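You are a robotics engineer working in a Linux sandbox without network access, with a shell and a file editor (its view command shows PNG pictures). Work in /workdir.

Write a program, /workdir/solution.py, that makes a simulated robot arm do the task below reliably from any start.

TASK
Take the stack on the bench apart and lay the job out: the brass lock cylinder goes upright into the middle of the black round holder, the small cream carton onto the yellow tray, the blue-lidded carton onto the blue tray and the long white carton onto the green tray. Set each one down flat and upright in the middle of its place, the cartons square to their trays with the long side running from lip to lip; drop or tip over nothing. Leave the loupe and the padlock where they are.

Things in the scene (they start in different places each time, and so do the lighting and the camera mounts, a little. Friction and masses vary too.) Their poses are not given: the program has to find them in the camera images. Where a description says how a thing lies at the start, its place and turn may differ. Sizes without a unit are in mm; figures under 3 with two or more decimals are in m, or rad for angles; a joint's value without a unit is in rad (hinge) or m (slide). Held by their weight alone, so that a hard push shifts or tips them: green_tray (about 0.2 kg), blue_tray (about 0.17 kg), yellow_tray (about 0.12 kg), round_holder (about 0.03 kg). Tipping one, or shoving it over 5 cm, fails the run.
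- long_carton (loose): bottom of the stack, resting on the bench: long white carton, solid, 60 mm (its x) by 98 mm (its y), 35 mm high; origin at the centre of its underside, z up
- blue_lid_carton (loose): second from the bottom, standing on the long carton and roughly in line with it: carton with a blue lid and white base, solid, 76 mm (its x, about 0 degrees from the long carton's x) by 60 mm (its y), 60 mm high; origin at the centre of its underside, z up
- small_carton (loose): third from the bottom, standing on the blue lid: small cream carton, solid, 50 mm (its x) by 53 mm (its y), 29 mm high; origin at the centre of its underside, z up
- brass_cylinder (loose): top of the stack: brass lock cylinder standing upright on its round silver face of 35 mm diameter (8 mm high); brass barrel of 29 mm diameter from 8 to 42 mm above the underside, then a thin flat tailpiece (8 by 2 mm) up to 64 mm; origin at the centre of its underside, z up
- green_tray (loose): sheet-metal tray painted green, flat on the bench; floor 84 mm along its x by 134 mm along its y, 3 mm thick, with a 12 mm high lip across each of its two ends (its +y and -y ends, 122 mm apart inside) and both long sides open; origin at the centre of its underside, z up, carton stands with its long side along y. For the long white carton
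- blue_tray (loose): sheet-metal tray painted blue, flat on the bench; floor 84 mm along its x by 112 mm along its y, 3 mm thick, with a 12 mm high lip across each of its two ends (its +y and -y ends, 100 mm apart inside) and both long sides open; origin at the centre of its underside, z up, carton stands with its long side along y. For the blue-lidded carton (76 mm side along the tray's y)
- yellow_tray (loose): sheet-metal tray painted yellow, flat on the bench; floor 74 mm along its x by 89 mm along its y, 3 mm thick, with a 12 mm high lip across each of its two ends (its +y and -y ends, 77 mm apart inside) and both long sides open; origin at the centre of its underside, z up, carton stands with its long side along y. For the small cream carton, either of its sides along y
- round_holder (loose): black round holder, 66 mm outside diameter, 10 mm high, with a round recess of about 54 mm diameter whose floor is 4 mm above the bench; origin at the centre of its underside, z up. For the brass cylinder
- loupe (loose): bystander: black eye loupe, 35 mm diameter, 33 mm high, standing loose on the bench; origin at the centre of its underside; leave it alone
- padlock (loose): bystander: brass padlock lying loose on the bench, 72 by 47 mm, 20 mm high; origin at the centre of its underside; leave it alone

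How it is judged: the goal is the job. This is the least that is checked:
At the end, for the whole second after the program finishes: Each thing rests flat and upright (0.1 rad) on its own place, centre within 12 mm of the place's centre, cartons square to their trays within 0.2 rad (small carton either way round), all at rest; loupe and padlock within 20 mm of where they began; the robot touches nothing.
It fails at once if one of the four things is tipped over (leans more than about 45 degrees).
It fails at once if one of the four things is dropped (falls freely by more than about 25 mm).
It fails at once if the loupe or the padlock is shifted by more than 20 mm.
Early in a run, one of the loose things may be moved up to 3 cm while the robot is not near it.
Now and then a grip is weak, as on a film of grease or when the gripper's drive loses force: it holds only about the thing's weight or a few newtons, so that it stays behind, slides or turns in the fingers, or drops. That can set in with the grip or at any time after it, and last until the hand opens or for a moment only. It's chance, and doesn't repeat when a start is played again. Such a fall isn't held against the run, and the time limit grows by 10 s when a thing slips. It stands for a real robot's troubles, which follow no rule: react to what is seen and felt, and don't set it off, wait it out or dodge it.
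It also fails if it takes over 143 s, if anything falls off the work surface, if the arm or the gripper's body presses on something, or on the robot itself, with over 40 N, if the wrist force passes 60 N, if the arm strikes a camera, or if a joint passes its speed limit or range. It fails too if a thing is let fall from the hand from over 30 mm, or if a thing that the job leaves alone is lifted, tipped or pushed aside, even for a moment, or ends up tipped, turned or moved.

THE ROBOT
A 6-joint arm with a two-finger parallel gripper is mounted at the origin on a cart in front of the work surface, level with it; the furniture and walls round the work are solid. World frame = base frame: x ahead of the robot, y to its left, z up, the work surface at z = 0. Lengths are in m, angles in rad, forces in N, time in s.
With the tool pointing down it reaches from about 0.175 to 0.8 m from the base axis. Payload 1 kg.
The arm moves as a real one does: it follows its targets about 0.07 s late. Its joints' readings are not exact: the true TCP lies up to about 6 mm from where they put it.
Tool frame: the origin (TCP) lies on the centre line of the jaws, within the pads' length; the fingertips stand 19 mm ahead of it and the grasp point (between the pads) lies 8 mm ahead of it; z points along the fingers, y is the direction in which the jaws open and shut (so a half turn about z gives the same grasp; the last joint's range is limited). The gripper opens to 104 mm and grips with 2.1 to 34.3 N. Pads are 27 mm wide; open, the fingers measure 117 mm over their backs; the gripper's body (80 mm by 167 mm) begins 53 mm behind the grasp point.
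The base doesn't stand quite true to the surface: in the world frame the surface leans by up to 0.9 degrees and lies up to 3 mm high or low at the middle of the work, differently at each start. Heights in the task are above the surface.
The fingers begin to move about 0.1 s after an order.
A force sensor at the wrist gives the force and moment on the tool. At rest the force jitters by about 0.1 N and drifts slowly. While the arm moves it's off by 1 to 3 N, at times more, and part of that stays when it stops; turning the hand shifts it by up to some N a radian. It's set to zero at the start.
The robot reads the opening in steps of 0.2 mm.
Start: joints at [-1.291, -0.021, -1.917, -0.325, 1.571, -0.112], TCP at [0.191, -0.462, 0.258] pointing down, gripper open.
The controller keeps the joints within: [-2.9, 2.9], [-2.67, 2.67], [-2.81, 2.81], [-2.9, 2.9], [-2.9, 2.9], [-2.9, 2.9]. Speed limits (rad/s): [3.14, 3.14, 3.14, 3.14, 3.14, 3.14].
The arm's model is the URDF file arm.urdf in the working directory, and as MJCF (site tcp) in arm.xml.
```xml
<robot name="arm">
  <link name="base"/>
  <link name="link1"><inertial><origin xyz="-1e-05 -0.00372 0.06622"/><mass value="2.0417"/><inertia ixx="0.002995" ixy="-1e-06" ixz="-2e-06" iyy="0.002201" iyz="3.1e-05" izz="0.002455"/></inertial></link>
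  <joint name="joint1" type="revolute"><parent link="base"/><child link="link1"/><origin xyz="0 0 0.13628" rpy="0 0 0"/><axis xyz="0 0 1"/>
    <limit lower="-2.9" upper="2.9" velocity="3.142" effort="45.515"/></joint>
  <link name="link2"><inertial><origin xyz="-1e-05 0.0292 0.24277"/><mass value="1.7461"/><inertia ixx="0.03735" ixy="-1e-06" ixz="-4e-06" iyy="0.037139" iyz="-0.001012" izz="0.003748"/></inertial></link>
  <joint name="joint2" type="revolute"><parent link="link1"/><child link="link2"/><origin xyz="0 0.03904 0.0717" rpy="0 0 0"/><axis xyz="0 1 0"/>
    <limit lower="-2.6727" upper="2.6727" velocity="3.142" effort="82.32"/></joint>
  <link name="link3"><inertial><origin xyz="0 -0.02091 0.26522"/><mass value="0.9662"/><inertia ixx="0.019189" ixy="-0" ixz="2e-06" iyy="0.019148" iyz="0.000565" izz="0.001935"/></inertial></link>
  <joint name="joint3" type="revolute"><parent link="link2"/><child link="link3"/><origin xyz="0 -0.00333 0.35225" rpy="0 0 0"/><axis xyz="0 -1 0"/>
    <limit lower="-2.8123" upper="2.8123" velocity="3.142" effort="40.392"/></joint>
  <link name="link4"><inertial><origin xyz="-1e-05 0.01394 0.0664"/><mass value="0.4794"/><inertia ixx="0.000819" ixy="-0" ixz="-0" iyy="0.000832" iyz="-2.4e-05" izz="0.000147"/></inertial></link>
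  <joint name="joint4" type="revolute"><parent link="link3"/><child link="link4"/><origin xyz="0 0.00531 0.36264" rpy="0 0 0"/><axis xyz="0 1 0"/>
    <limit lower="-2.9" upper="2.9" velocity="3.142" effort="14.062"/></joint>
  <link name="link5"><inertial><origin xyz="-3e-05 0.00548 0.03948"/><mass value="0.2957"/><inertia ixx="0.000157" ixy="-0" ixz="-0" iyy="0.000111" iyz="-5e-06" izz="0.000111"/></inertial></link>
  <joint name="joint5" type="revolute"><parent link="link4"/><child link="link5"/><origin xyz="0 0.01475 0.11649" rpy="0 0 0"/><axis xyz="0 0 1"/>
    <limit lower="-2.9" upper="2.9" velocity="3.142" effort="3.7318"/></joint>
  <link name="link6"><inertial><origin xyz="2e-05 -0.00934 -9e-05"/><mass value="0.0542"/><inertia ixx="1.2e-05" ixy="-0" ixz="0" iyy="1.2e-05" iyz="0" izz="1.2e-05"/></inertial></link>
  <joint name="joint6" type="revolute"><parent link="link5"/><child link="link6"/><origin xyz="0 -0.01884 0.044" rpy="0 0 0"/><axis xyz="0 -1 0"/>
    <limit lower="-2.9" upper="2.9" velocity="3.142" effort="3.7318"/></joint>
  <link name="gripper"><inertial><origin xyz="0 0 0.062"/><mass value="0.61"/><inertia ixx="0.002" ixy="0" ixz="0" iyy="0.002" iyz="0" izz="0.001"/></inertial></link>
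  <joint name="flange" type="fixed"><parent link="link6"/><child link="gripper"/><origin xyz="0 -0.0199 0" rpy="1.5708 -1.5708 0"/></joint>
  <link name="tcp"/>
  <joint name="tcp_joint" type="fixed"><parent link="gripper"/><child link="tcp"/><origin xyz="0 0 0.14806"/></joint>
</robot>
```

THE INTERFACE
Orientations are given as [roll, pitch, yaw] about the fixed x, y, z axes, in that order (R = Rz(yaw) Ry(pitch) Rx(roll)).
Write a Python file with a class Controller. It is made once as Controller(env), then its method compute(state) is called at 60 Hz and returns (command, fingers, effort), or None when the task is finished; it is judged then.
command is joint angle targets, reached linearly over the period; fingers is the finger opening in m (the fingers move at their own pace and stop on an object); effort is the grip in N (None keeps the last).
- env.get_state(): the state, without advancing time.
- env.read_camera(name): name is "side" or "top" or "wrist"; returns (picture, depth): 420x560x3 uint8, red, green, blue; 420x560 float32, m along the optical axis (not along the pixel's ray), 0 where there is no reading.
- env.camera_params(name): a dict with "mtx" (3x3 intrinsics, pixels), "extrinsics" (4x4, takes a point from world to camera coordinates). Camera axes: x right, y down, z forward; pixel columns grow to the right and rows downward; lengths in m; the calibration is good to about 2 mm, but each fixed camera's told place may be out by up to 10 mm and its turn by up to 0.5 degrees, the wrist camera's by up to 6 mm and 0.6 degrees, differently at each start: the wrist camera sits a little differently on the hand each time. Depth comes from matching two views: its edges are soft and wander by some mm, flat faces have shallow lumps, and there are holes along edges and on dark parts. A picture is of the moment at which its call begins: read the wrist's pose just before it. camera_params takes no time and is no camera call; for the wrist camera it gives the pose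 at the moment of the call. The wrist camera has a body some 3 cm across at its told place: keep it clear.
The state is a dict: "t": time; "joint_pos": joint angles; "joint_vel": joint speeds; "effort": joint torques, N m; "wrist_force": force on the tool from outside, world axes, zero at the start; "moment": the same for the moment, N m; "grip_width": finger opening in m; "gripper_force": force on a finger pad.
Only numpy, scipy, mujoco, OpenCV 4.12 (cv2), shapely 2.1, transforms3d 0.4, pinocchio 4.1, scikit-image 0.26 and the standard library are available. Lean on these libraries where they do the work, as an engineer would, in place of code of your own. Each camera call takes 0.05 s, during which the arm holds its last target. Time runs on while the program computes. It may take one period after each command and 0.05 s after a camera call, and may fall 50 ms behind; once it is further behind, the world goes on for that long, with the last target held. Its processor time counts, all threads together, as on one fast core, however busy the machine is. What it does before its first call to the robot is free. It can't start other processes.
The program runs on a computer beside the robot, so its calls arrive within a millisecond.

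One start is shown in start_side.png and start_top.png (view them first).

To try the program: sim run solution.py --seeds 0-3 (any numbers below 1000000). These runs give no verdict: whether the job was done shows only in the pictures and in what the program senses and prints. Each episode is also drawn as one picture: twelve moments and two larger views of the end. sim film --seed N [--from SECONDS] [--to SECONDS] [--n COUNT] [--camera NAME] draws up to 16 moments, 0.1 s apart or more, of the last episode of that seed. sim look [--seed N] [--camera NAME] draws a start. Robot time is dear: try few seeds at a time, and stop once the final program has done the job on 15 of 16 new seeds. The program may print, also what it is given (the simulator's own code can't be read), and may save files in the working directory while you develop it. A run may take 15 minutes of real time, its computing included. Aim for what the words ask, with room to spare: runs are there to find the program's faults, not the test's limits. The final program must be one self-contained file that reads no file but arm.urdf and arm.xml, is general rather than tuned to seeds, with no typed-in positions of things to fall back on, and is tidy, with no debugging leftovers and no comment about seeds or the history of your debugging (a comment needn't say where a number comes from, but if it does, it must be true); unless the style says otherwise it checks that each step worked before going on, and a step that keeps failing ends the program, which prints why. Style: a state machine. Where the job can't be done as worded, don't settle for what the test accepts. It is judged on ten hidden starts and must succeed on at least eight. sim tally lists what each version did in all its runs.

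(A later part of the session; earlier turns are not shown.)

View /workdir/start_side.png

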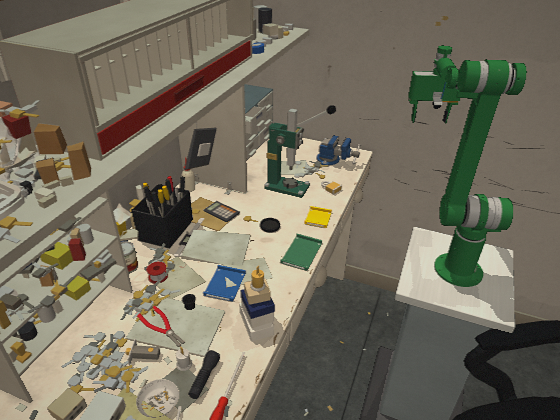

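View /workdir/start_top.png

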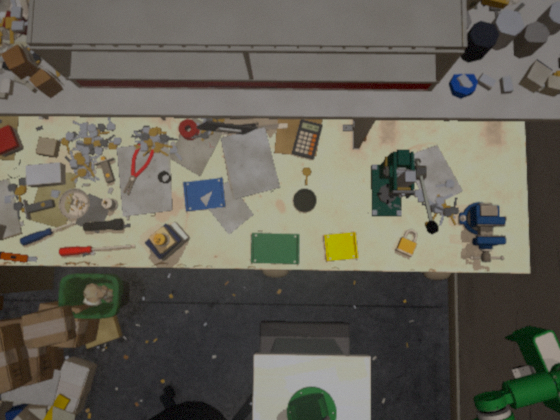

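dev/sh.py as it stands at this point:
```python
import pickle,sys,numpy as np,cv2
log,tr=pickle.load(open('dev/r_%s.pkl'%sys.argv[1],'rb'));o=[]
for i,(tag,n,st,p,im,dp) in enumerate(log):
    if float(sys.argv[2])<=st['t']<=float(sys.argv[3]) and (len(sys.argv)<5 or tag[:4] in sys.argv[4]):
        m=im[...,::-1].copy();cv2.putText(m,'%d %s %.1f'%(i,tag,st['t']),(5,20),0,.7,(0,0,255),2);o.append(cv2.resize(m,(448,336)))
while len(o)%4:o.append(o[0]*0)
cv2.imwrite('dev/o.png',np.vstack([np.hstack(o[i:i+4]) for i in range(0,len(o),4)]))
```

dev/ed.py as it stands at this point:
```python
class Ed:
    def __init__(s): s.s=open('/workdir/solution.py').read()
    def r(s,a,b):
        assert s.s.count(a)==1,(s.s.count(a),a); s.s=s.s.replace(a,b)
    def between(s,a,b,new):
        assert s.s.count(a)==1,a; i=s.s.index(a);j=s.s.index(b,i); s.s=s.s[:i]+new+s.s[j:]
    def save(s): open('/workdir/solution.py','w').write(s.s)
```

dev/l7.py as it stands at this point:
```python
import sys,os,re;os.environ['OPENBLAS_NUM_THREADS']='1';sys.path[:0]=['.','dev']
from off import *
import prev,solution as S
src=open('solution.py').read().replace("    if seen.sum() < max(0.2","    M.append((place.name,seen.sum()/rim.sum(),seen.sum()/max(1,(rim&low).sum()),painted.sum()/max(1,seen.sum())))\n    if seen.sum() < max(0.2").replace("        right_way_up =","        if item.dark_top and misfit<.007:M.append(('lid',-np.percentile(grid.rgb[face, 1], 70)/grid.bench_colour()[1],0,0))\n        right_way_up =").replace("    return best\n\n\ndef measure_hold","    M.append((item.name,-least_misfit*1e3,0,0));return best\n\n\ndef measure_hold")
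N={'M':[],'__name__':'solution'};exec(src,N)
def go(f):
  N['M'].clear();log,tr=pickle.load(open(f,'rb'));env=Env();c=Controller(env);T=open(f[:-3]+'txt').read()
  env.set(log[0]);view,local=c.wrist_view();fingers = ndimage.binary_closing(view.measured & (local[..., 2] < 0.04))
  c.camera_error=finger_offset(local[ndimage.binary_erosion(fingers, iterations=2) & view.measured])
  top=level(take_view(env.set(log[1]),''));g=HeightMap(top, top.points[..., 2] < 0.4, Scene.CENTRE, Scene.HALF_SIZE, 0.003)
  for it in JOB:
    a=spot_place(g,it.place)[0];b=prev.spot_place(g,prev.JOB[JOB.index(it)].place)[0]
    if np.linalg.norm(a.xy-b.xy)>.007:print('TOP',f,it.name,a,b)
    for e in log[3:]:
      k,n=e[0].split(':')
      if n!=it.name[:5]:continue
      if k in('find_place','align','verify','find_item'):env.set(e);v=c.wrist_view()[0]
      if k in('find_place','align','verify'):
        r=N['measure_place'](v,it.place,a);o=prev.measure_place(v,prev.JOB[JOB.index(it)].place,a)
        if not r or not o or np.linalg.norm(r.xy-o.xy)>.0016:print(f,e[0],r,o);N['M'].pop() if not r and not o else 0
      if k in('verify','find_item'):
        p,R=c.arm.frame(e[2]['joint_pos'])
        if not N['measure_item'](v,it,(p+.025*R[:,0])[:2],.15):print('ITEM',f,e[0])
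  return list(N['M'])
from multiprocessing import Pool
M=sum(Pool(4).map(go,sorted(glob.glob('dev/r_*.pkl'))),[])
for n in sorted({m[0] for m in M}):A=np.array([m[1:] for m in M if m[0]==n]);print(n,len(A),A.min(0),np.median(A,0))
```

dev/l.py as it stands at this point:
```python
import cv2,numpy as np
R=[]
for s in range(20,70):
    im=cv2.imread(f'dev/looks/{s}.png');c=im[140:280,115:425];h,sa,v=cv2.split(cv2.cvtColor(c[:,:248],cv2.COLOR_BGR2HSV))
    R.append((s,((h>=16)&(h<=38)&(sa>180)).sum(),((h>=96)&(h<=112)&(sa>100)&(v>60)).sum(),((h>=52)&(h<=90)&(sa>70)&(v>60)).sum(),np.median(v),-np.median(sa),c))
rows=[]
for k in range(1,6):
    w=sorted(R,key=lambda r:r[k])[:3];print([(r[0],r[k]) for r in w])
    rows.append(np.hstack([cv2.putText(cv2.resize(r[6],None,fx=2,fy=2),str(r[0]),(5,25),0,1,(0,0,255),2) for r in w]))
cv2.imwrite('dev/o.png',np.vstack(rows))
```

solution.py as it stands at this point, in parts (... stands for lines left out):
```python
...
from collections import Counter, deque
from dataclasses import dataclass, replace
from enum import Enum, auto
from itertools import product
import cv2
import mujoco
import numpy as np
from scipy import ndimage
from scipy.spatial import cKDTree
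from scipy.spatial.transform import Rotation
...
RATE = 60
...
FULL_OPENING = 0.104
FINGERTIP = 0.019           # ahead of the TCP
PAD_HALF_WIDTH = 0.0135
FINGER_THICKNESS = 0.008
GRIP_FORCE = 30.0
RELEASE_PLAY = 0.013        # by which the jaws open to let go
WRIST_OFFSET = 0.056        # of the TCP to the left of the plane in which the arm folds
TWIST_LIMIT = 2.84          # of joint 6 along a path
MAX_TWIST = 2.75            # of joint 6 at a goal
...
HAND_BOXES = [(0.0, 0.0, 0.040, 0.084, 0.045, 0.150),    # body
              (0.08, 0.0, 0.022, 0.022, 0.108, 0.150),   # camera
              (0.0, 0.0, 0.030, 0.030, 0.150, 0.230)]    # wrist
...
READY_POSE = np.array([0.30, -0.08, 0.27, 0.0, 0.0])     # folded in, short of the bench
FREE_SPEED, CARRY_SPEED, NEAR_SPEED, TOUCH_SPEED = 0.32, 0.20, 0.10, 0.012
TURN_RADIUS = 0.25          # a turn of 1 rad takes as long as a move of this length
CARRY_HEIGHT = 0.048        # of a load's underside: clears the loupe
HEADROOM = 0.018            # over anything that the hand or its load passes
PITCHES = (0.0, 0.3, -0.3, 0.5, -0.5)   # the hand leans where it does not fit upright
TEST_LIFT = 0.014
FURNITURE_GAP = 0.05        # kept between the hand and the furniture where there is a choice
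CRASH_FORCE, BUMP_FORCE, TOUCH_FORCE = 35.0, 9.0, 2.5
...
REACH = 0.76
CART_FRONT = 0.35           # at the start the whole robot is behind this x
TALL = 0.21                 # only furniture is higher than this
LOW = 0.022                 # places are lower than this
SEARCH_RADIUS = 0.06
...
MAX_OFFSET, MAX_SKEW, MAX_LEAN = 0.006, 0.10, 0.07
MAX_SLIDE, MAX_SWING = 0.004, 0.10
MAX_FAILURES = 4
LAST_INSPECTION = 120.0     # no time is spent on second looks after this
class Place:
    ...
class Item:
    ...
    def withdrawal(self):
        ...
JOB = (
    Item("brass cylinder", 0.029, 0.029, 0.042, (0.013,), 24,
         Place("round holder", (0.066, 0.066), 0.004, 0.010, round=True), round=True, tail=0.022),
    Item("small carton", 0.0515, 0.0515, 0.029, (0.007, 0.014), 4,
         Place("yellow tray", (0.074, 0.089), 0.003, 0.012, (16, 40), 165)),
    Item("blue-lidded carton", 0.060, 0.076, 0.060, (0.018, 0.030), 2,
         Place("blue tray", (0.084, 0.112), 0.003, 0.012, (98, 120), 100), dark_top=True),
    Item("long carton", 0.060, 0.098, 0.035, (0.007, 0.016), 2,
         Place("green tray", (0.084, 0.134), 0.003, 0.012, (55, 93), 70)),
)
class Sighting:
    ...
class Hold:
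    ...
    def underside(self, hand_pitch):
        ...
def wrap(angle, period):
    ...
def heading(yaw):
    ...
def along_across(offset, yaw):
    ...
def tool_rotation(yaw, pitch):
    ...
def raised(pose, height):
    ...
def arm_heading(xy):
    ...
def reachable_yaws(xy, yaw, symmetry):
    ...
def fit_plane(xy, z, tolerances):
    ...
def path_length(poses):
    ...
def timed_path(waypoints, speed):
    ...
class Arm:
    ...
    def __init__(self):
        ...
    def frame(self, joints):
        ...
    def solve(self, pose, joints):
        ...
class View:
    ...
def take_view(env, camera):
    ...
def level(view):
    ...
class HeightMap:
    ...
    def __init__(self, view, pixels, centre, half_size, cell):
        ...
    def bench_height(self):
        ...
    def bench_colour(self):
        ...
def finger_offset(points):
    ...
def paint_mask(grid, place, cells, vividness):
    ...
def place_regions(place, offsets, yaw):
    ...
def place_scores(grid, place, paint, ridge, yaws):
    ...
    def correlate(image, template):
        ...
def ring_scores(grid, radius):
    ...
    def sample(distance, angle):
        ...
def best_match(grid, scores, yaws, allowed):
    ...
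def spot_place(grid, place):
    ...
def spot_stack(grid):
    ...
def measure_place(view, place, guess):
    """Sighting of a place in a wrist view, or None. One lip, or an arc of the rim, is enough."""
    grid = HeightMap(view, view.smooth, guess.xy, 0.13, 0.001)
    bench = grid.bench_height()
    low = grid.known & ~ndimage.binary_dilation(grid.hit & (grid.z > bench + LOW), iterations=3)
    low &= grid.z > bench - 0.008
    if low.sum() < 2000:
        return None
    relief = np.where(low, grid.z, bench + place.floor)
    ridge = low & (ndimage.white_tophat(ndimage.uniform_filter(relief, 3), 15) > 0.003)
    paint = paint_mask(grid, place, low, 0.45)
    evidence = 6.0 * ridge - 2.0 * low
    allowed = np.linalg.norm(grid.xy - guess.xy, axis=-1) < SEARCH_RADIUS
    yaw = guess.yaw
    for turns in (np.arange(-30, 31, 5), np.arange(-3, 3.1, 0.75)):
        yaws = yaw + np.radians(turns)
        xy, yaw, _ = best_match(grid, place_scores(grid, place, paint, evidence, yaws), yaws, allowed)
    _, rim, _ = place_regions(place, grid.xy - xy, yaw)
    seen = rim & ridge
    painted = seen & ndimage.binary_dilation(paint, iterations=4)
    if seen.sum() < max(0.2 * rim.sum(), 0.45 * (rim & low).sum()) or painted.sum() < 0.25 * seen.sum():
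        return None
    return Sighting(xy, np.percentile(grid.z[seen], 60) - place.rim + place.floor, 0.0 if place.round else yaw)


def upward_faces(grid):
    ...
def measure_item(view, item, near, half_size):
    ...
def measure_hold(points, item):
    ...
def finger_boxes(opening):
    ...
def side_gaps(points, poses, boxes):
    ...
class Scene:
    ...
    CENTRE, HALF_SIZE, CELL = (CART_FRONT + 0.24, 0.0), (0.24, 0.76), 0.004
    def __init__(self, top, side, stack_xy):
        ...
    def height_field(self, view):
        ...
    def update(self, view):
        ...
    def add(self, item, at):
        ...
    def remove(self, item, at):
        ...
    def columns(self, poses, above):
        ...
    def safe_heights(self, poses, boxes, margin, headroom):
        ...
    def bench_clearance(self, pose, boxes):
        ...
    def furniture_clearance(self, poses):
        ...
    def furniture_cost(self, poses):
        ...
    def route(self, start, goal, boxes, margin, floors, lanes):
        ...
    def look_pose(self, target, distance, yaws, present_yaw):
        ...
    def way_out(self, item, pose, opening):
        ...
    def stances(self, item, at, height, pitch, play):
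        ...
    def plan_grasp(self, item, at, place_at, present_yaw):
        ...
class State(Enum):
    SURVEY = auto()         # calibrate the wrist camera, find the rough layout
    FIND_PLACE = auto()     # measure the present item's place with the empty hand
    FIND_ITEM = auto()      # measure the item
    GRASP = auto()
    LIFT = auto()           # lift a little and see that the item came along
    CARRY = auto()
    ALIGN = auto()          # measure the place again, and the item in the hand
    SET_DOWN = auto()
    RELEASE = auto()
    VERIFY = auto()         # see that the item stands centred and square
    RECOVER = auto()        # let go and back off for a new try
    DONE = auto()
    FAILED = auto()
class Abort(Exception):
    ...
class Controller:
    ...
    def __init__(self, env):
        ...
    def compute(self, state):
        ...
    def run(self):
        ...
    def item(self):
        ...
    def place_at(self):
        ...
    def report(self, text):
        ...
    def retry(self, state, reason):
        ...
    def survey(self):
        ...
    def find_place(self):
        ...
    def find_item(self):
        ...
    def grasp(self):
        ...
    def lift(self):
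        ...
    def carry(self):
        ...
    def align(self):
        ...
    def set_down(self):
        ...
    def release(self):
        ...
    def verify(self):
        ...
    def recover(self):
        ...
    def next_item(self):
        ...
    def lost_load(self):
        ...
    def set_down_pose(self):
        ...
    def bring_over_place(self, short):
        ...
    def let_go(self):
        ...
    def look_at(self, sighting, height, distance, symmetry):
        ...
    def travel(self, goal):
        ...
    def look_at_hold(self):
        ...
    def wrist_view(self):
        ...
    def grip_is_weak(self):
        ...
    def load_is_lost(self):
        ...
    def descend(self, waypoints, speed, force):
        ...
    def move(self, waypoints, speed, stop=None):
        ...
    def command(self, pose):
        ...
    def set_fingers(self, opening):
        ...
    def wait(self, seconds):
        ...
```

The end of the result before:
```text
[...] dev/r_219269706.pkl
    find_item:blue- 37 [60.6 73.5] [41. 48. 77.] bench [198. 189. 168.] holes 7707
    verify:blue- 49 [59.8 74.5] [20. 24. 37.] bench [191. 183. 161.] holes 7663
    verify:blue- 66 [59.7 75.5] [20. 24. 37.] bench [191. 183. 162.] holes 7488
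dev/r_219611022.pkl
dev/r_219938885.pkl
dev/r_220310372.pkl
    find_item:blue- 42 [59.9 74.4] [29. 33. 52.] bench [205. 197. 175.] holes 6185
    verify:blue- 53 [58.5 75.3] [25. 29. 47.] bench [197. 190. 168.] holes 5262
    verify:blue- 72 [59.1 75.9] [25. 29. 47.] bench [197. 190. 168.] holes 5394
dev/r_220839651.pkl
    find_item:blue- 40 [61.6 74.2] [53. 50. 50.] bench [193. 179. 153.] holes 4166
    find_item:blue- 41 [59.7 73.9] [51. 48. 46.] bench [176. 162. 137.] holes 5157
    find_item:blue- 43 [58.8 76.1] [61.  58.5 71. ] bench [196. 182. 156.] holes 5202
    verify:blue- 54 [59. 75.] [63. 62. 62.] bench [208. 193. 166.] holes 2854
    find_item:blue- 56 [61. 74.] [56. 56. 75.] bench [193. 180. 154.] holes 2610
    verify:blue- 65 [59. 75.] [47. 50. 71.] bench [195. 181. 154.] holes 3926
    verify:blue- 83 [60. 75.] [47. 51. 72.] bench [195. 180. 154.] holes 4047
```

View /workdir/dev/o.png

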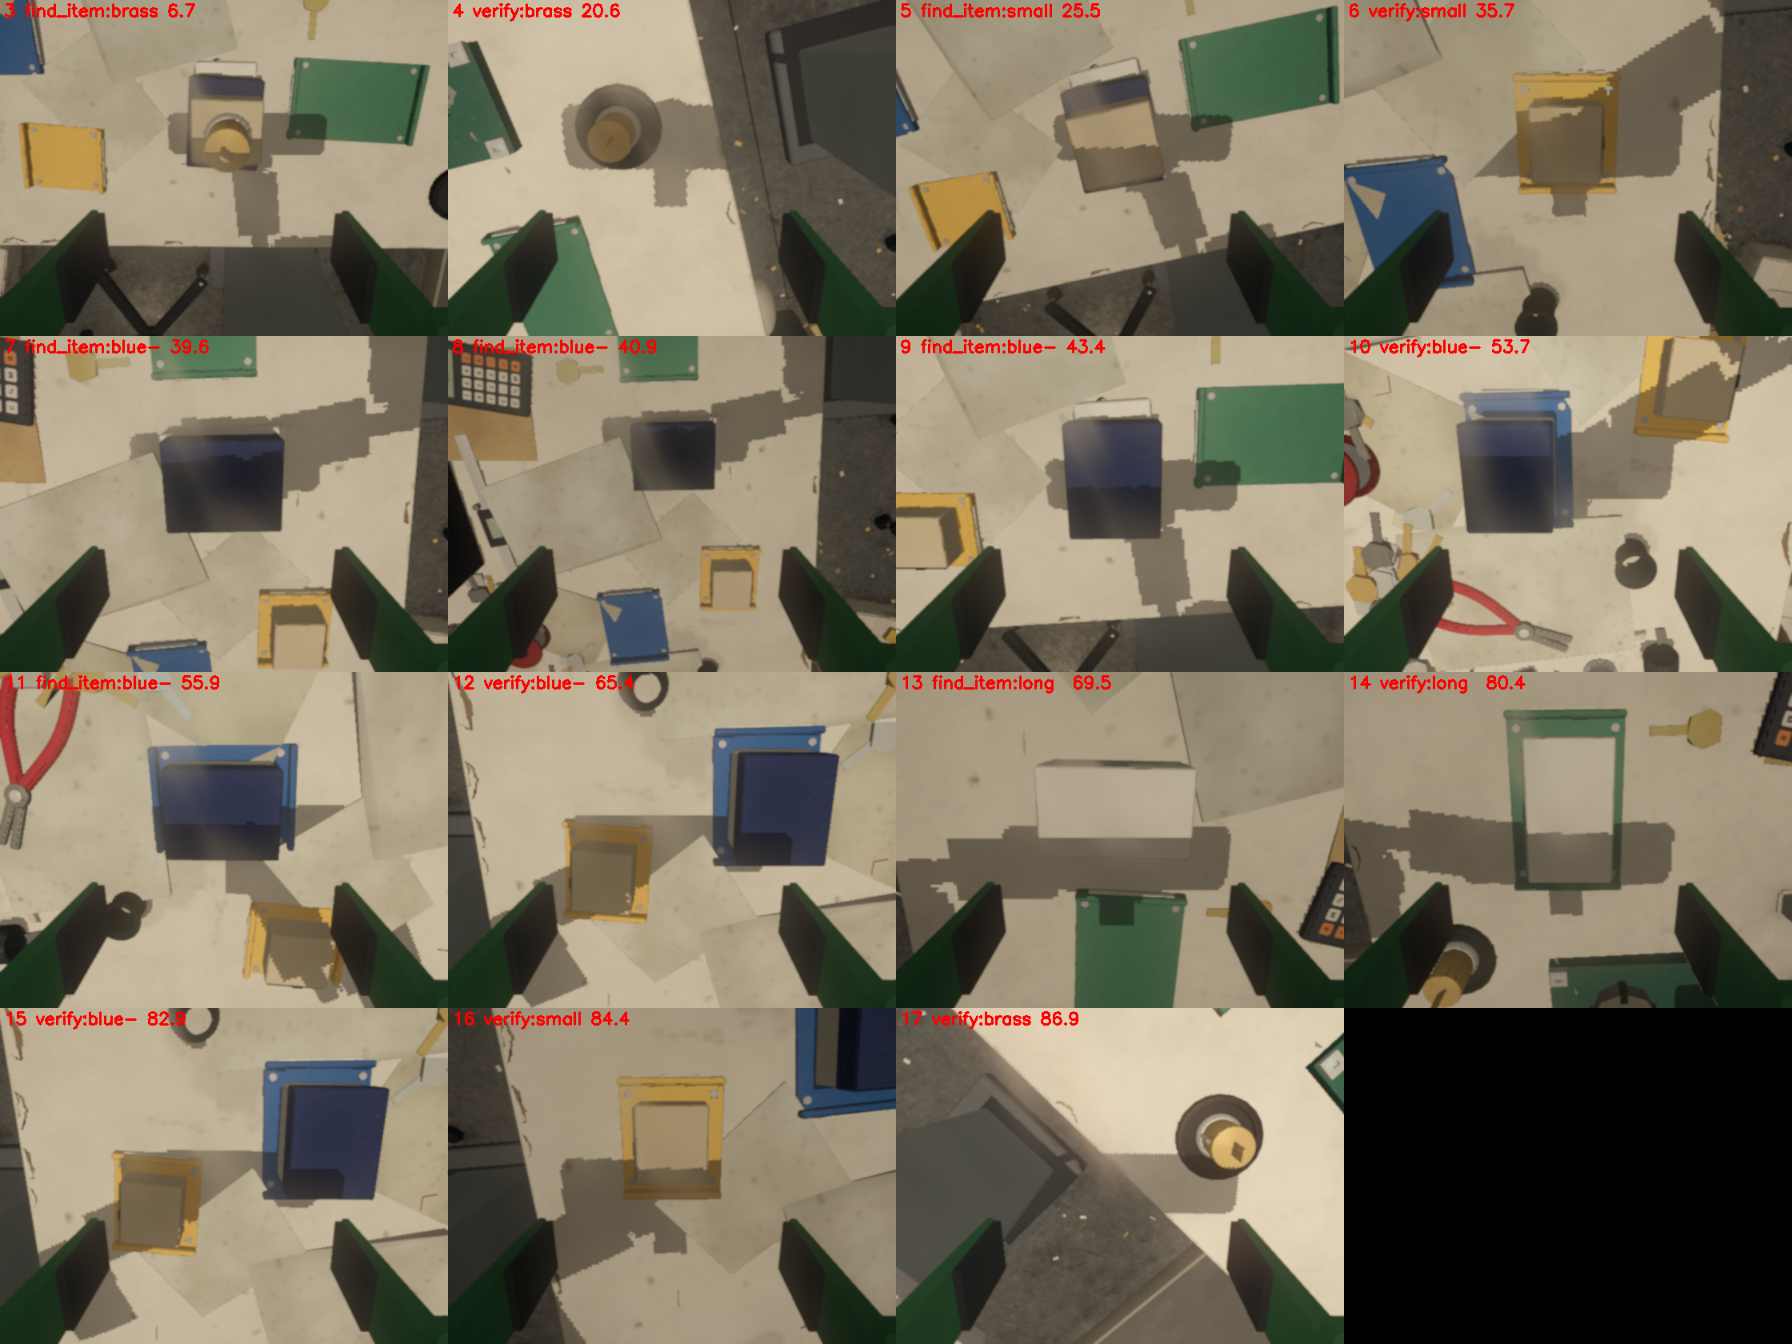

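```bash
cd /workdir; sed -i "s/N\['M'\].pop() if not r and not o else 0/print(N['M'].pop()) if not r and N['M'] else 0/" dev/l7.py; python3 dev/l7.py; grep blue dev/r_216351330.txt | cut -c1-260; python3 dev/sh.py 216351330 40 56 find,alig,veri
```

View /workdir/dev/o.png

```text
dev/r_218232093.pkl find_place:brass None None
dev/r_218232093.pkl find_place:brass None None
dev/r_220839651.pkl verify:blue- Sighting(xy=array([0.626, 0.353]), z=np.float64(0.003971549430657685), yaw=np.float64(1.5707963267948966), lean=0.0) None
dev/r_216351330.pkl align:blue- None None
('blue tray', np.float64(0.499009900990099), np.float64(0.998019801980198), np.float64(0.0))
blue tray 64 [0.456  0.9    0.8976] [0.5505 0.9829 1.    ]
blue-lidded carton 55 [-2.657  0.     0.   ] [-1.4734  0.      0.    ]
brass cylinder 42 [-3.5441  0.      0.    ] [-2.8185  0.      0.    ]
green tray 46 [0.4723 0.9446 0.9101] [0.9832 0.9935 1.    ]
lid 56 [-1.0206  0.      0.    ] [-0.2612  0.      0.    ]
long carton 34 [-2.6495  0.      0.    ] [-1.0104  0.      0.    ]
round holder 54 [0.5955 0.5955 0.6955] [0.9107 0.9116 1.    ]
small carton 56 [-4.0116  0.      0.    ] [-2.3815  0.      0.    ]
yellow tray 66 [0.4798 0.9705 1.    ] [0.9848 0.991  1.    ]
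41.8 find_place:blue- pose [ 0.6223  0.343   0.1458 -1.3614  0.    ] w 0.1038 gf 0 F [-0.1  0.1  0. ] | {'xy': array([0.628, 0.326]), 'z': 0.0072, 'yaw': 1.7933, 'lean': 0.0}
43.7 find_item:blue- pose [ 0.483   0.4308  0.185  -1.4006  0.    ] w 0.1038 gf 0 F [0.2 0.1 0. ] | {'xy': array([0.4839, 0.4017]), 'z': 0.0407, 'yaw': 1.3869, 'lean': 0.0069}
46.3 grasp:blue- pose [ 0.4839  0.4017  0.0777 -1.7547  0.    ] w 0.0597 gf 30 F [-0.2 -0.4  0.7] | 
47.1 lift:blue- pose [ 0.4839  0.4017  0.0917 -1.7547  0.    ] w 0.0597 gf 30 F [ 0.  -0.3 -3.4] | {'x': -0.001, 'z': 0.0376, 'pitch': -0.0082}
48.6 carry:blue- pose [ 0.6247  0.3406  0.0898 -1.3483  0.    ] w 0.0597 gf 30 F [ 0.1  0.2 -3.5] | 
50.0 align:blue- pose [ 0.6192  0.365   0.1198 -1.3483  0.    ] w 0.0597 gf 30 F [ 0.2  0.1 -3.3] | ({'x': -0.0011, 'z': 0.0377, 'pitch': -0.0088}, {'xy': array([0.6285, 0.3265]), 'z': 0.0069, 'yaw': 1.7802, 'lean': 0.0})
52.6 set_down:blue- pose [ 0.6287  0.3255  0.0436 -1.3614  0.    ] w 0.0597 gf 30 F [-0.7 -0.1 -0.3] | 
54.0 release:blue- pose [ 0.6287  0.3255  0.1236 -1.3614  0.    ] w 0.0720 gf 0 F [ 0.2  0.  -0.4] | 
55.6 verify:blue- pose [ 0.6233  0.351   0.1669 -1.3614  0.    ] w 0.1038 gf 0 F [-0.   0.5  0. ] | 
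77.9 verify:blue- pose [ 0.6228  0.3505  0.1668 -1.3614  0.    ] w 0.1038 gf 0 F [-0.1 -0.1  0.5] |
```

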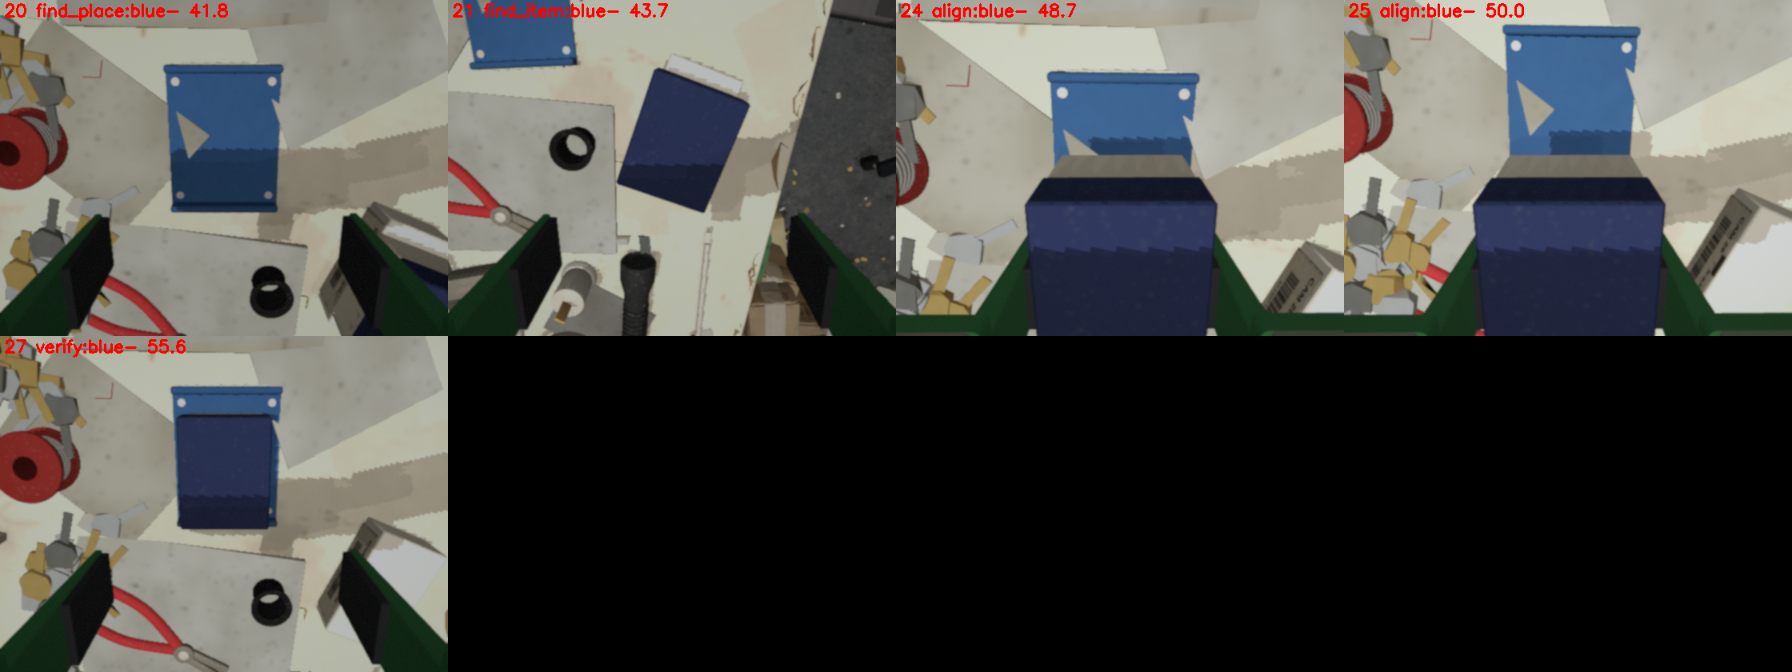

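```bash
cd /workdir/dev; python3 - <<'E'
from ed import Ed
e=Ed()
e.r("    evidence = 6.0 * ridge - 2.0 * low\n","    painted_ridge = ridge & ndimage.binary_dilation(paint, iterations=4)\n    evidence = 3.0 * ridge + 3.0 * painted_ridge - 2.0 * low\n")
e.r("    painted = seen & ndimage.binary_dilation(paint, iterations=4)\n","")
e.r("painted.sum() < 0.25 * seen.sum()","painted_ridge[seen].mean() < 0.3")
e.save()
E
cd ..; sed -i 's/painted.sum()/(seen\&painted_ridge).sum()/' dev/l7.py; python3 dev/l7.py; md5sum solution.py; sim run solution.py --seeds 3000-3007 | tee dev/final_a.txt
```

```text
dev/r_216351330.pkl align:blue- Sighting(xy=array([0.628, 0.326]), z=np.float64(0.007017558498201561), yaw=np.float64(1.7845991601642022), lean=0.0) None
dev/r_218232093.pkl find_place:brass None None
dev/r_218232093.pkl find_place:brass None None
dev/r_220839651.pkl verify:blue- Sighting(xy=array([0.626, 0.353]), z=np.float64(0.003971549430657685), yaw=np.float64(1.5707963267948966), lean=0.0) None
blue tray 65 [0.456  0.9    0.8976] [0.5505 0.9831 1.    ]
blue-lidded carton 55 [-2.657  0.     0.   ] [-1.4734  0.      0.    ]
brass cylinder 42 [-3.5441  0.      0.    ] [-2.8185  0.      0.    ]
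green tray 46 [0.4723 0.9446 0.9101] [0.9832 0.9935 1.    ]
lid 56 [-1.0206  0.      0.    ] [-0.2612  0.      0.    ]
long carton 34 [-2.6495  0.      0.    ] [-1.0104  0.      0.    ]
round holder 54 [0.5955 0.5955 0.6955] [0.9107 0.9116 1.    ]
small carton 56 [-4.0116  0.      0.    ] [-2.3815  0.      0.    ]
yellow tray 66 [0.4798 0.9705 1.    ] [0.9848 0.991  1.    ]
7574cb90dce115db22f1e0cbebf7c9f7  solution.py
seed 3000: ran (71.13 s, 3.68 s of it while the program computed)
  peaks (forces smoothed over 0.04 s; joint_speed as a share of its limit): {'wrist_N': 5.43, 'joint_speed': 0.46}
  printed:
    [  16.8 s] brass cylinder on the round holder: 1.6 mm off centre, 0.00 rad off square, leaning 0.04 rad
    [  30.0 s] small carton on the yellow tray: 0.9 mm off centre, 0.01 rad off square, leaning 0.02 rad
    [  44.9 s] blue-lidded carton on the blue tray: 0.7 mm off centre, 0.01 rad off square, leaning 0.02 rad
    [  52.1 s] long carton: the grip is weak; trying again
    [  64.8 s] long carton on the green tray: 2.4 mm off centre, 0.00 rad off square, leaning 0.02 rad
    [  66.5 s] blue-lidded carton on the blue tray: 1.0 mm off centre, 0.01 rad off square, leaning 0.02 rad
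    [  68.1 s] small carton on the yellow tray: 0.9 mm off centre, 0.01 rad off square, leaning 0.02 rad
    [  69.7 s] brass cylinder on the round holder: 0.9 mm off centre, 0.00 rad off square, leaning 0.03 rad
    [  69.7 s] job done
seed 3001: ran (85.77 s, 7.0 s of it while the program computed)
  peaks (forces smoothed over 0.04 s; joint_speed as a share of its limit): {'wrist_N': 3.93, 'joint_speed': 0.68}
  printed:
    [  14.8 s] brass cylinder: the grip is weak; trying again
    [  29.3 s] brass cylinder on the round holder: 1.8 mm off centre, 0.00 rad off square, leaning 0.01 rad
    [  44.2 s] small carton on the yellow tray: 2.6 mm off centre, 0.03 rad off square, leaning 0.01 rad
    [  62.9 s] blue-lidded carton on the blue tray: 1.5 mm off centre, 0.01 rad off square, leaning 0.01 rad
    [  77.3 s] long carton on the green tray: 1.5 mm off centre, 0.01 rad off square, leaning 0.01 rad
    [  80.0 s] blue-lidded carton on the blue tray: 2.2 mm off centre, 0.02 rad off square, leaning 0.01 rad
    [  82.5 s] small carton on the yellow tray: 2.6 mm off centre, 0.00 rad off square, leaning 0.01 rad
    [  84.3 s] brass cylinder on the round holder: 2.6 mm off centre, 0.00 rad off square, leaning 0.02 rad
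    [  84.3 s] job done
seed 3002: ran (73.06 s, 4.81 s of it while the program computed)
  peaks (forces smoothed over 0.04 s; joint_speed as a share of its limit): {'wrist_N': 3.6, 'joint_speed': 0.46}
  printed:
    [  22.2 s] brass cylinder on the round holder: 3.8 mm off centre, 0.00 rad off square, leaning 0.02 rad
    [  36.1 s] small carton on the yellow tray: 0.1 mm off centre, 0.01 rad off square, leaning 0.01 rad
    [  50.6 s] blue-lidded carton on the blue tray: 1.3 mm off centre, 0.02 rad off square, leaning 0.01 rad
    [  65.8 s] long carton on the green tray: 1.2 mm off centre, 0.00 rad off square, leaning 0.02 rad
    [  67.6 s] blue-lidded carton on the blue tray: 0.6 mm off centre, 0.00 rad off square, leaning 0.02 rad
    [  69.3 s] small carton on the yellow tray: 1.7 mm off centre, 0.01 rad off square, leaning 0.02 rad
    [  71.6 s] brass cylinder on the round holder: 2.2 mm off centre, 0.00 rad off square, leaning 0.01 rad
    [  71.6 s] job done
seed 3003: ran (68.13 s, 3.82 s of it while the program computed)
  peaks (forces smoothed over 0.04 s; joint_speed as a share of its limit): {'wrist_N': 3.47, 'joint_speed': 0.44}
  printed:
    [  17.1 s] brass cylinder on the round holder: 0.4 mm off centre, 0.00 rad off square, leaning 0.01 rad
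    [  32.7 s] small carton on the yellow tray: 1.3 mm off centre, 0.02 rad off square, leaning 0.02 rad
    [  45.8 s] blue-lidded carton on the blue tray: 1.5 mm off centre, 0.01 rad off square, leaning 0.01 rad
    [  60.3 s] long carton on the green tray: 1.4 mm off centre, 0.01 rad off square, leaning 0.01 rad
    [  62.1 s] blue-lidded carton on the blue tray: 1.0 mm off centre, 0.03 rad off square, leaning 0.01 rad
    [  64.0 s] small carton on the yellow tray: 1.7 mm off centre, 0.01 rad off square, leaning 0.02 rad
    [  66.7 s] brass cylinder on the round holder: 1.2 mm off centre, 0.00 rad off square, leaning 0.01 rad
    [  66.7 s] job done
seed 3004: ran (73.54 s, 4.36 s of it while the program computed)
  peaks (forces smoothed over 0.04 s; joint_speed as a share of its limit): {'wrist_N': 3.77, 'joint_speed': 0.49}
  printed:
    [  20.5 s] brass cylinder on the round holder: 3.2 mm off centre, 0.00 rad off square, leaning 0.03 rad
    [  38.4 s] small carton on the yellow tray: 2.5 mm off centre, 0.00 rad off square, leaning 0.01 rad
    [  51.2 s] blue-lidded carton on the blue tray: 2.1 mm off centre, 0.02 rad off square, leaning 0.01 rad
    [  66.4 s] long carton on the green tray: 2.5 mm off centre, 0.01 rad off square, leaning 0.02 rad
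    [  68.2 s] blue-lidded carton on the blue tray: 0.9 mm off centre, 0.00 rad off square, leaning 0.02 rad
    [  70.6 s] small carton on the yellow tray: 1.6 mm off centre, 0.00 rad off square, leaning 0.02 rad
    [  72.1 s] brass cylinder on the round holder: 1.8 mm off centre, 0.00 rad off square, leaning 0.02 rad
    [  72.1 s] job done
seed 3005: ran (69.42 s, 4.23 s of it while the program computed)
  peaks (forces smoothed over 0.04 s; joint_speed as a share of its limit): {'wrist_N': 2.63, 'joint_speed': 0.48}
  printed:
    [  18.4 s] brass cylinder on the round holder: 2.0 mm off centre, 0.00 rad off square, leaning 0.03 rad
    [  32.8 s] small carton on the yellow tray: 2.1 mm off centre, 0.00 rad off square, leaning 0.01 rad
    [  47.3 s] blue-lidded carton on the blue tray: 2.3 mm off centre, 0.02 rad off square, leaning 0.02 rad
    [  61.7 s] long carton on the green tray: 1.9 mm off centre, 0.01 rad off square, leaning 0.02 rad
    [  64.2 s] blue-lidded carton on the blue tray: 1.6 mm off centre, 0.01 rad off square, leaning 0.01 rad
    [  66.0 s] small carton on the yellow tray: 1.2 mm off centre, 0.02 rad off square, leaning 0.01 rad
    [  68.0 s] brass cylinder on the round holder: 1.6 mm off centre, 0.00 rad off square, leaning 0.03 rad
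    [  68.0 s] job done
seed 3006: ran (65.75 s, 3.72 s of it while the program computed)
  peaks (forces smoothed over 0.04 s; joint_speed as a share of its limit): {'wrist_N': 4.8, 'joint_speed': 0.47}
  printed:
    [  18.2 s] brass cylinder on the round holder: 1.2 mm off centre, 0.00 rad off square, leaning 0.01 rad
    [  31.3 s] small carton on the yellow tray: 2.5 mm off centre, 0.03 rad off square, leaning 0.01 rad
    [  45.8 s] blue-lidded carton on the blue tray: 1.3 mm off centre, 0.01 rad off square, leaning 0.01 rad
    [  58.2 s] long carton on the green tray: 0.1 mm off centre, 0.00 rad off square, leaning 0.01 rad
    [  60.1 s] blue-lidded carton on the blue tray: 1.1 mm off centre, 0.00 rad off square, leaning 0.01 rad
    [  62.7 s] small carton on the yellow tray: 2.3 mm off centre, 0.02 rad off square, leaning 0.01 rad
    [  64.3 s] brass cylinder on the round holder: 1.4 mm off centre, 0.00 rad off square, leaning 0.01 rad
    [  64.3 s] job done
seed 3007: ran (78.03 s, 4.48 s of it while the program computed)
  peaks (forces smoothed over 0.04 s; joint_speed as a share of its limit): {'wrist_N': 3.91, 'joint_speed': 0.47}
  printed:
    [  12.1 s] brass cylinder: the grip is weak; trying again
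    [  24.1 s] brass cylinder on the round holder: 1.6 mm off centre, 0.00 rad off square, leaning 0.02 rad
    [  36.9 s] small carton on the yellow tray: 0.9 mm off centre, 0.00 rad off square, leaning 0.02 rad
    [  51.0 s] blue-lidded carton on the blue tray: 1.6 mm off centre, 0.01 rad off square, leaning 0.02 rad
    [  70.0 s] long carton on the green tray: 0.6 mm off centre, 0.02 rad off square, leaning 0.02 rad
    [  72.8 s] blue-lidded carton on the blue tray: 1.5 mm off centre, 0.00 rad off square, leaning 0.02 rad
    [  75.0 s] small carton on the yellow tray: 1.0 mm off centre, 0.03 rad off square, leaning 0.03 rad
    [  76.6 s] brass cylinder on the round holder: 1.3 mm off centre, 0.00 rad off square, leaning 0.03 rad
    [  76.6 s] job done
seed 3000 drawn, picture: /workdir/pics/film_48_3000.png
seed 3001 drawn, picture: /workdir/pics/film_48_3001.png
seed 3002 drawn, picture: /workdir/pics/film_48_3002.png
seed 3003 drawn, picture: /workdir/pics/film_48_3003.png
seed 3004 drawn, picture: /workdir/pics/film_48_3004.png
seed 3005 drawn, picture: /workdir/pics/film_48_3005.png
seed 3006 drawn, picture: /workdir/pics/film_48_3006.png
seed 3007 drawn, picture: /workdir/pics/film_48_3007.png
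8 run
```

```bash
cd /workdir; sim run solution.py --seeds 3008-3015 | tee dev/final_b.txt | grep -v "off centre"; cat dev/final_[ab].txt | grep -o "[0-9.]* mm off centre.*" | awk '{if($1>a)a=$1;if($5>b)b=$5;if($10>c)c=$10}END{print a,b,c}'; sim tally; md5sum solution.py
for s in $(seq 3000 3015); do f=$(sim look --seed $s --camera top | awk '{print $2}'); mv $f dev/looks/$s.png; done
python3 - <<'E'
import cv2,numpy as np,glob
R=[]
for s in range(3000,3016):
    a=cv2.imread(f'dev/looks/{s}.png');b=cv2.resize(cv2.imread(glob.glob(f'pics/film_*_{s}.png')[0])[675:,600:],(560,420))
    r=np.hstack([cv2.resize(i[135:285,110:440],(495,225),interpolation=cv2.INTER_CUBIC) for i in (a,b)]);R.append(cv2.putText(r,str(s),(3,20),0,.7,(0,0,255),2))
cv2.imwrite('dev/o.png',np.vstack([np.hstack(R[i:i+2]) for i in range(0,16,2)]))
E
```

View /workdir/dev/o.png

```text
seed 3008: ran (33.67 s, 3.0 s of it while the program computed)
  peaks (forces smoothed over 0.04 s; joint_speed as a share of its limit): {'wrist_N': 2.38, 'joint_speed': 0.43}
  printed:
    [  24.4 s] small carton: there is no room for the hand; trying again
    [  27.0 s] small carton: there is no room for the hand; trying again
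    [  29.5 s] small carton: there is no room for the hand; trying again
    [  32.0 s] giving up on the small carton: there is no room for the hand, 4 times
    [  32.0 s] job NOT done
seed 3009: ran (64.97 s, 3.42 s of it while the program computed)
  peaks (forces smoothed over 0.04 s; joint_speed as a share of its limit): {'wrist_N': 4.03, 'joint_speed': 0.45}
  printed:
    [  63.5 s] job done
seed 3010: ran (72.94 s, 4.51 s of it while the program computed)
  peaks (forces smoothed over 0.04 s; joint_speed as a share of its limit): {'wrist_N': 5.52, 'joint_speed': 0.63}
  printed:
    [  45.7 s] blue-lidded carton: slid 3 mm in the fingers
    [  71.5 s] job done
seed 3011: ran (68.94 s, 4.08 s of it while the program computed)
  peaks (forces smoothed over 0.04 s; joint_speed as a share of its limit): {'wrist_N': 3.35, 'joint_speed': 0.41}
  printed:
    [  67.5 s] job done
seed 3012: ran (75.99 s, 6.21 s of it while the program computed)
  peaks (forces smoothed over 0.04 s; joint_speed as a share of its limit): {'wrist_N': 4.36, 'joint_speed': 0.5}
  printed:
    [  74.5 s] job done
seed 3013: ran (68.3 s, 4.4 s of it while the program computed)
  peaks (forces smoothed over 0.04 s; joint_speed as a share of its limit): {'wrist_N': 3.28, 'joint_speed': 0.42}
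  printed:
    [  66.9 s] job done
seed 3014: ran (72.33 s, 4.91 s of it while the program computed)
  peaks (forces smoothed over 0.04 s; joint_speed as a share of its limit): {'wrist_N': 5.39, 'joint_speed': 0.52}
  printed:
    [  70.9 s] job done
seed 3015: ran (65.92 s, 4.07 s of it while the program computed)
  peaks (forces smoothed over 0.04 s; joint_speed as a share of its limit): {'wrist_N': 3.56, 'joint_speed': 0.43}
  printed:
    [  64.5 s] job done
seed 3008 drawn, picture: /workdir/pics/film_56_3008.png
seed 3009 drawn, picture: /workdir/pics/film_56_3009.png
seed 3010 drawn, picture: /workdir/pics/film_56_3010.png
seed 3011 drawn, picture: /workdir/pics/film_56_3011.png
seed 3012 drawn, picture: /workdir/pics/film_56_3012.png
seed 3013 drawn, picture: /workdir/pics/film_56_3013.png
seed 3014 drawn, picture: /workdir/pics/film_56_3014.png
seed 3015 drawn, picture: /workdir/pics/film_56_3015.png
8 run
3.8 0.06 0.04
versions 1-3: 5 runs
version 4, dev/logged.py: 8 runs, on seeds 3-10; peak wrist force 39 N, highest fall 0 mm, largest shift of a thing to be left alone 0 mm
version 5, dev/injected.py: 1 runs, on seeds 8; peak wrist force 10 N, highest fall 34 mm, largest shift of a thing to be left alone 0 mm
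version 6, dev/logged.py: 3 runs, on seeds 60,63,67; peak wrist force 4 N, highest fall 0 mm, largest shift of a thing to be left alone 0 mm
version 7, dev/logged.py: 1 runs, on seeds 63; peak wrist force 4 N, highest fall 0 mm, largest shift of a thing to be left alone 0 mm
version 8, dev/logged.py: 2 runs, on seeds 52,55; peak wrist force 4 N, highest fall 0 mm, largest shift of a thing to be left alone 0 mm
version 9, solution.py: 8 runs, on seeds 1000-1007; peak wrist force 5 N, highest fall 0 mm, largest shift of a thing to be left alone 0 mm
version 10, dev/logged.py: 1 runs, on seeds 1006; peak wrist force 4 N, highest fall 0 mm, largest shift of a thing to be left alone 0 mm
version 11, dev/logged.py: 1 runs, on seeds 1006; peak wrist force 3 N, highest fall 0 mm, largest shift of a thing to be left alone 0 mm
version 12, dev/logged.py: 1 runs, on seeds 1006; peak wrist force 4 N, highest fall 0 mm, largest shift of a thing to be left alone 0 mm
version 13, solution.py: 8 runs, on seeds 2000-2007; peak wrist force 5 N, highest fall 0 mm, largest shift of a thing to be left alone 0 mm
version 14, dev/logged.py: 1 runs, on seeds 2000; peak wrist force 3 N, highest fall 0 mm, largest shift of a thing to be left alone 0 mm
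version 15, solution.py as it stands: 16 runs, on seeds 3000-3015; peak wrist force 6 N, highest fall 0 mm, largest shift of a thing to be left alone 0 mm
7574cb90dce115db22f1e0cbebf7c9f7  solution.py
```

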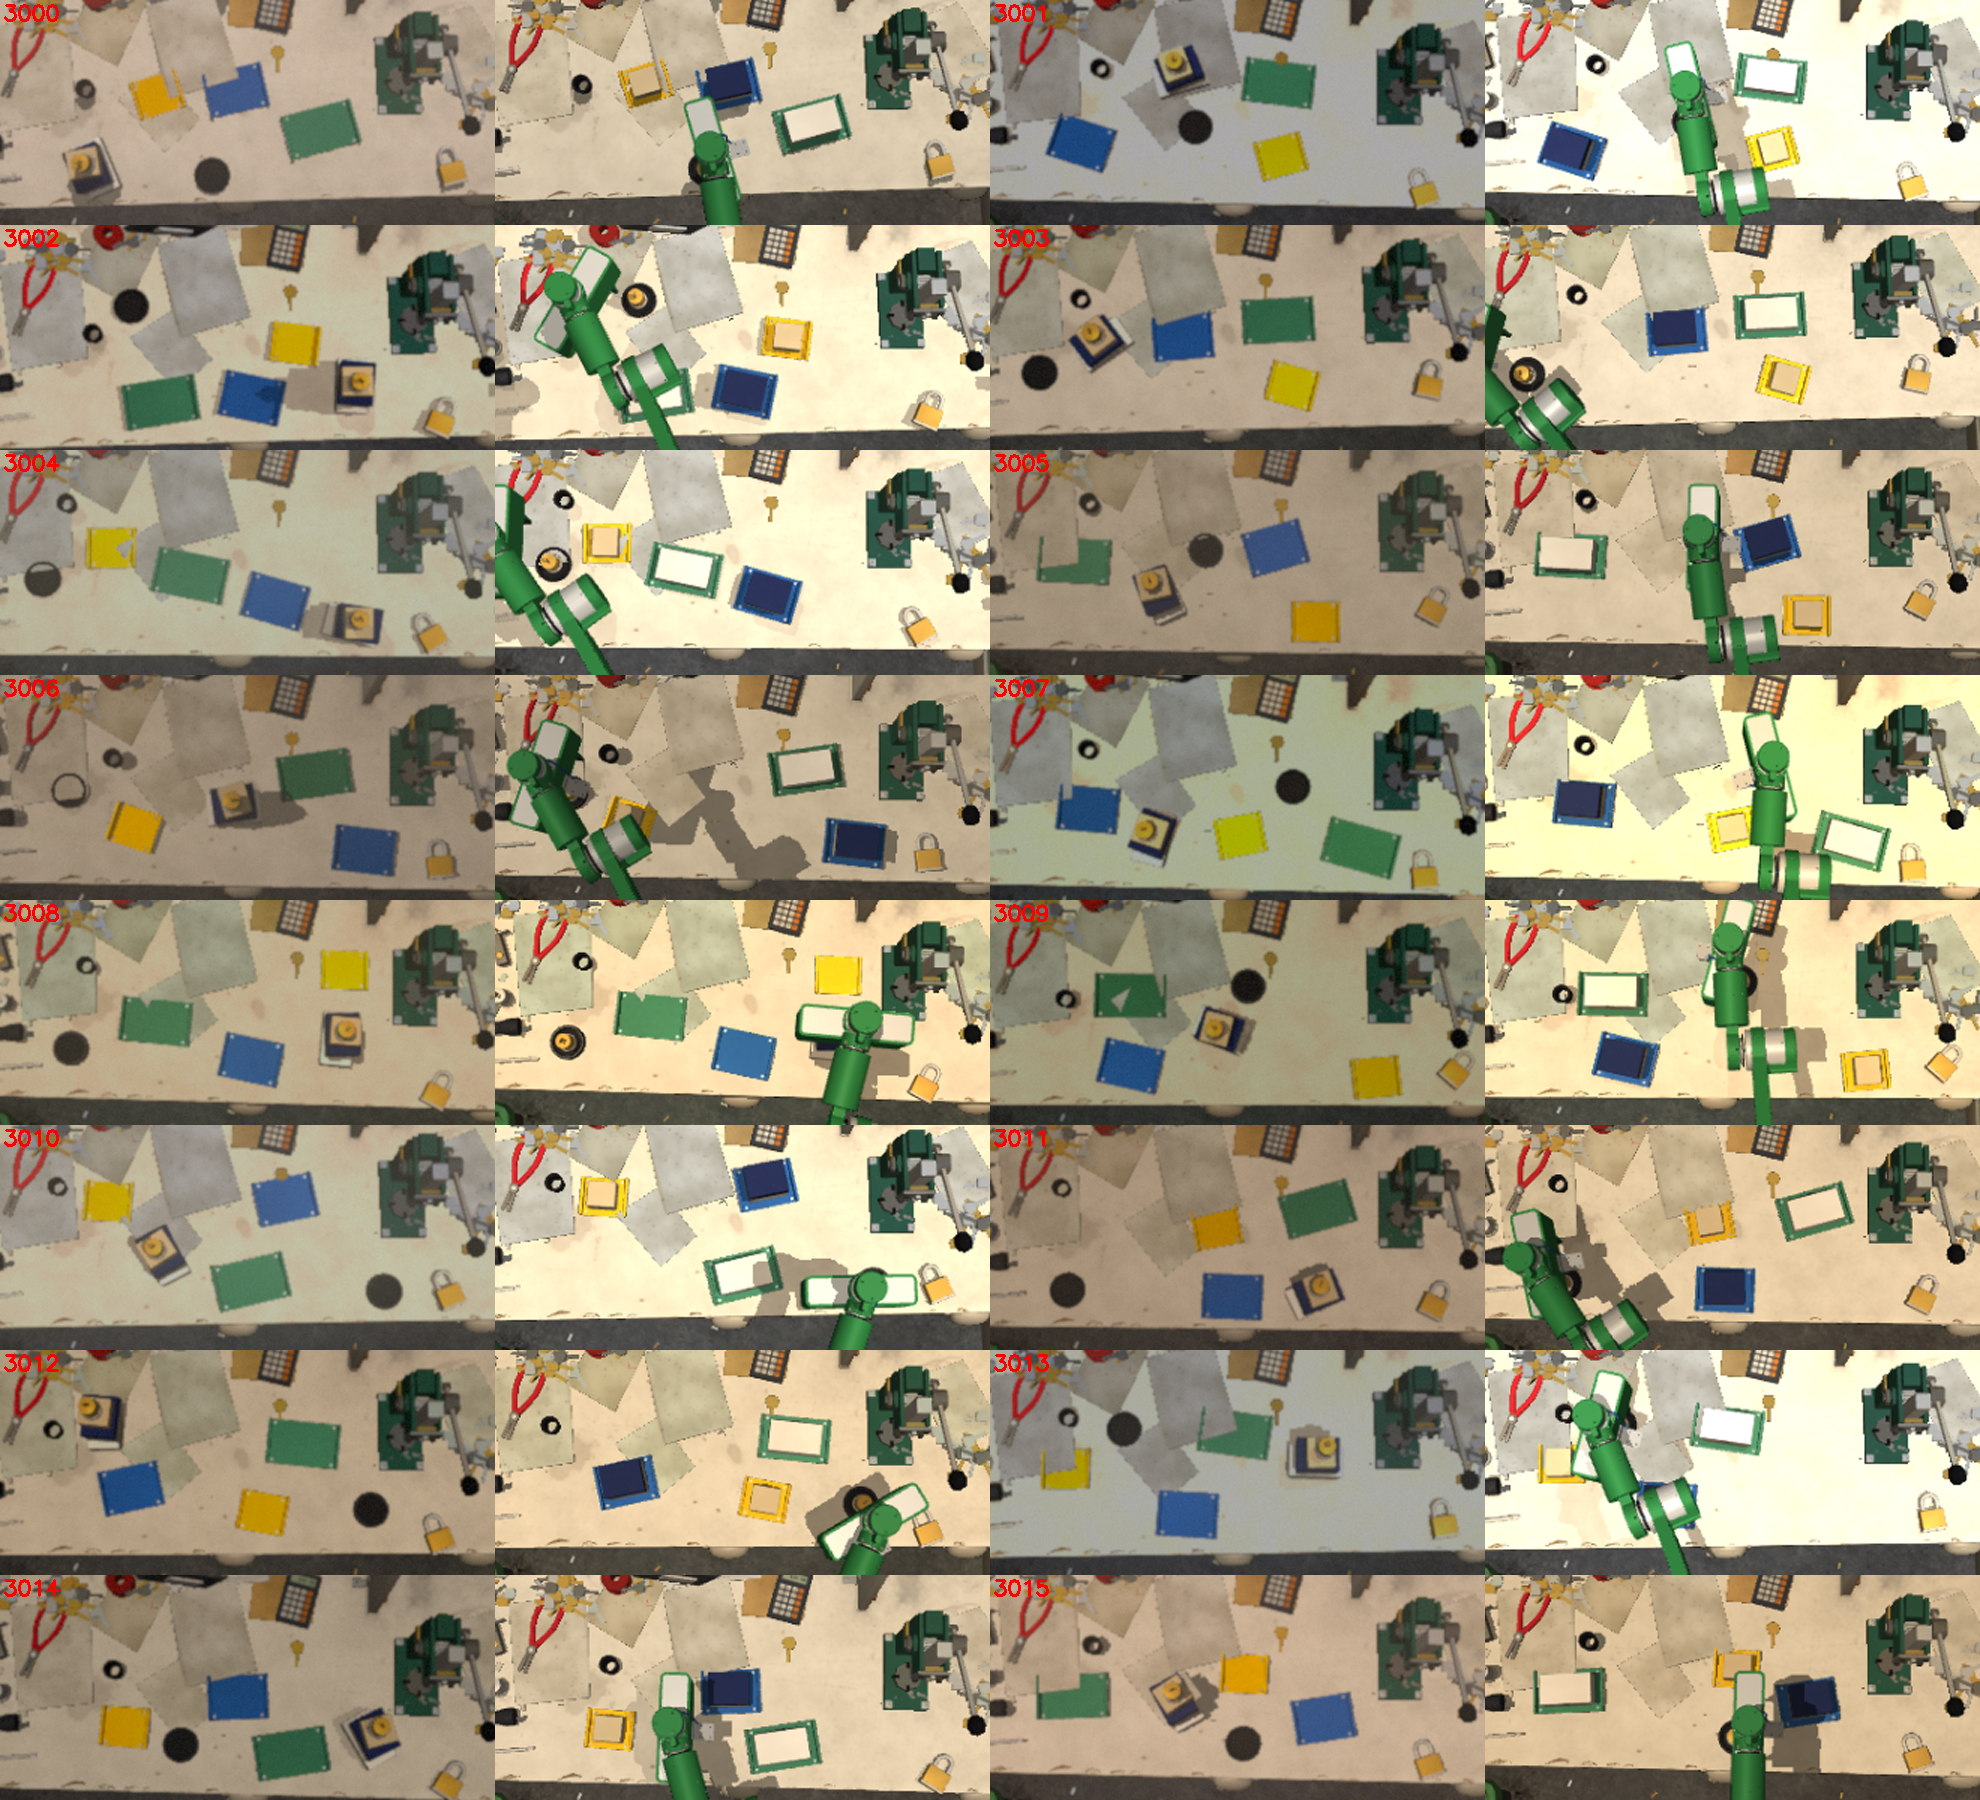

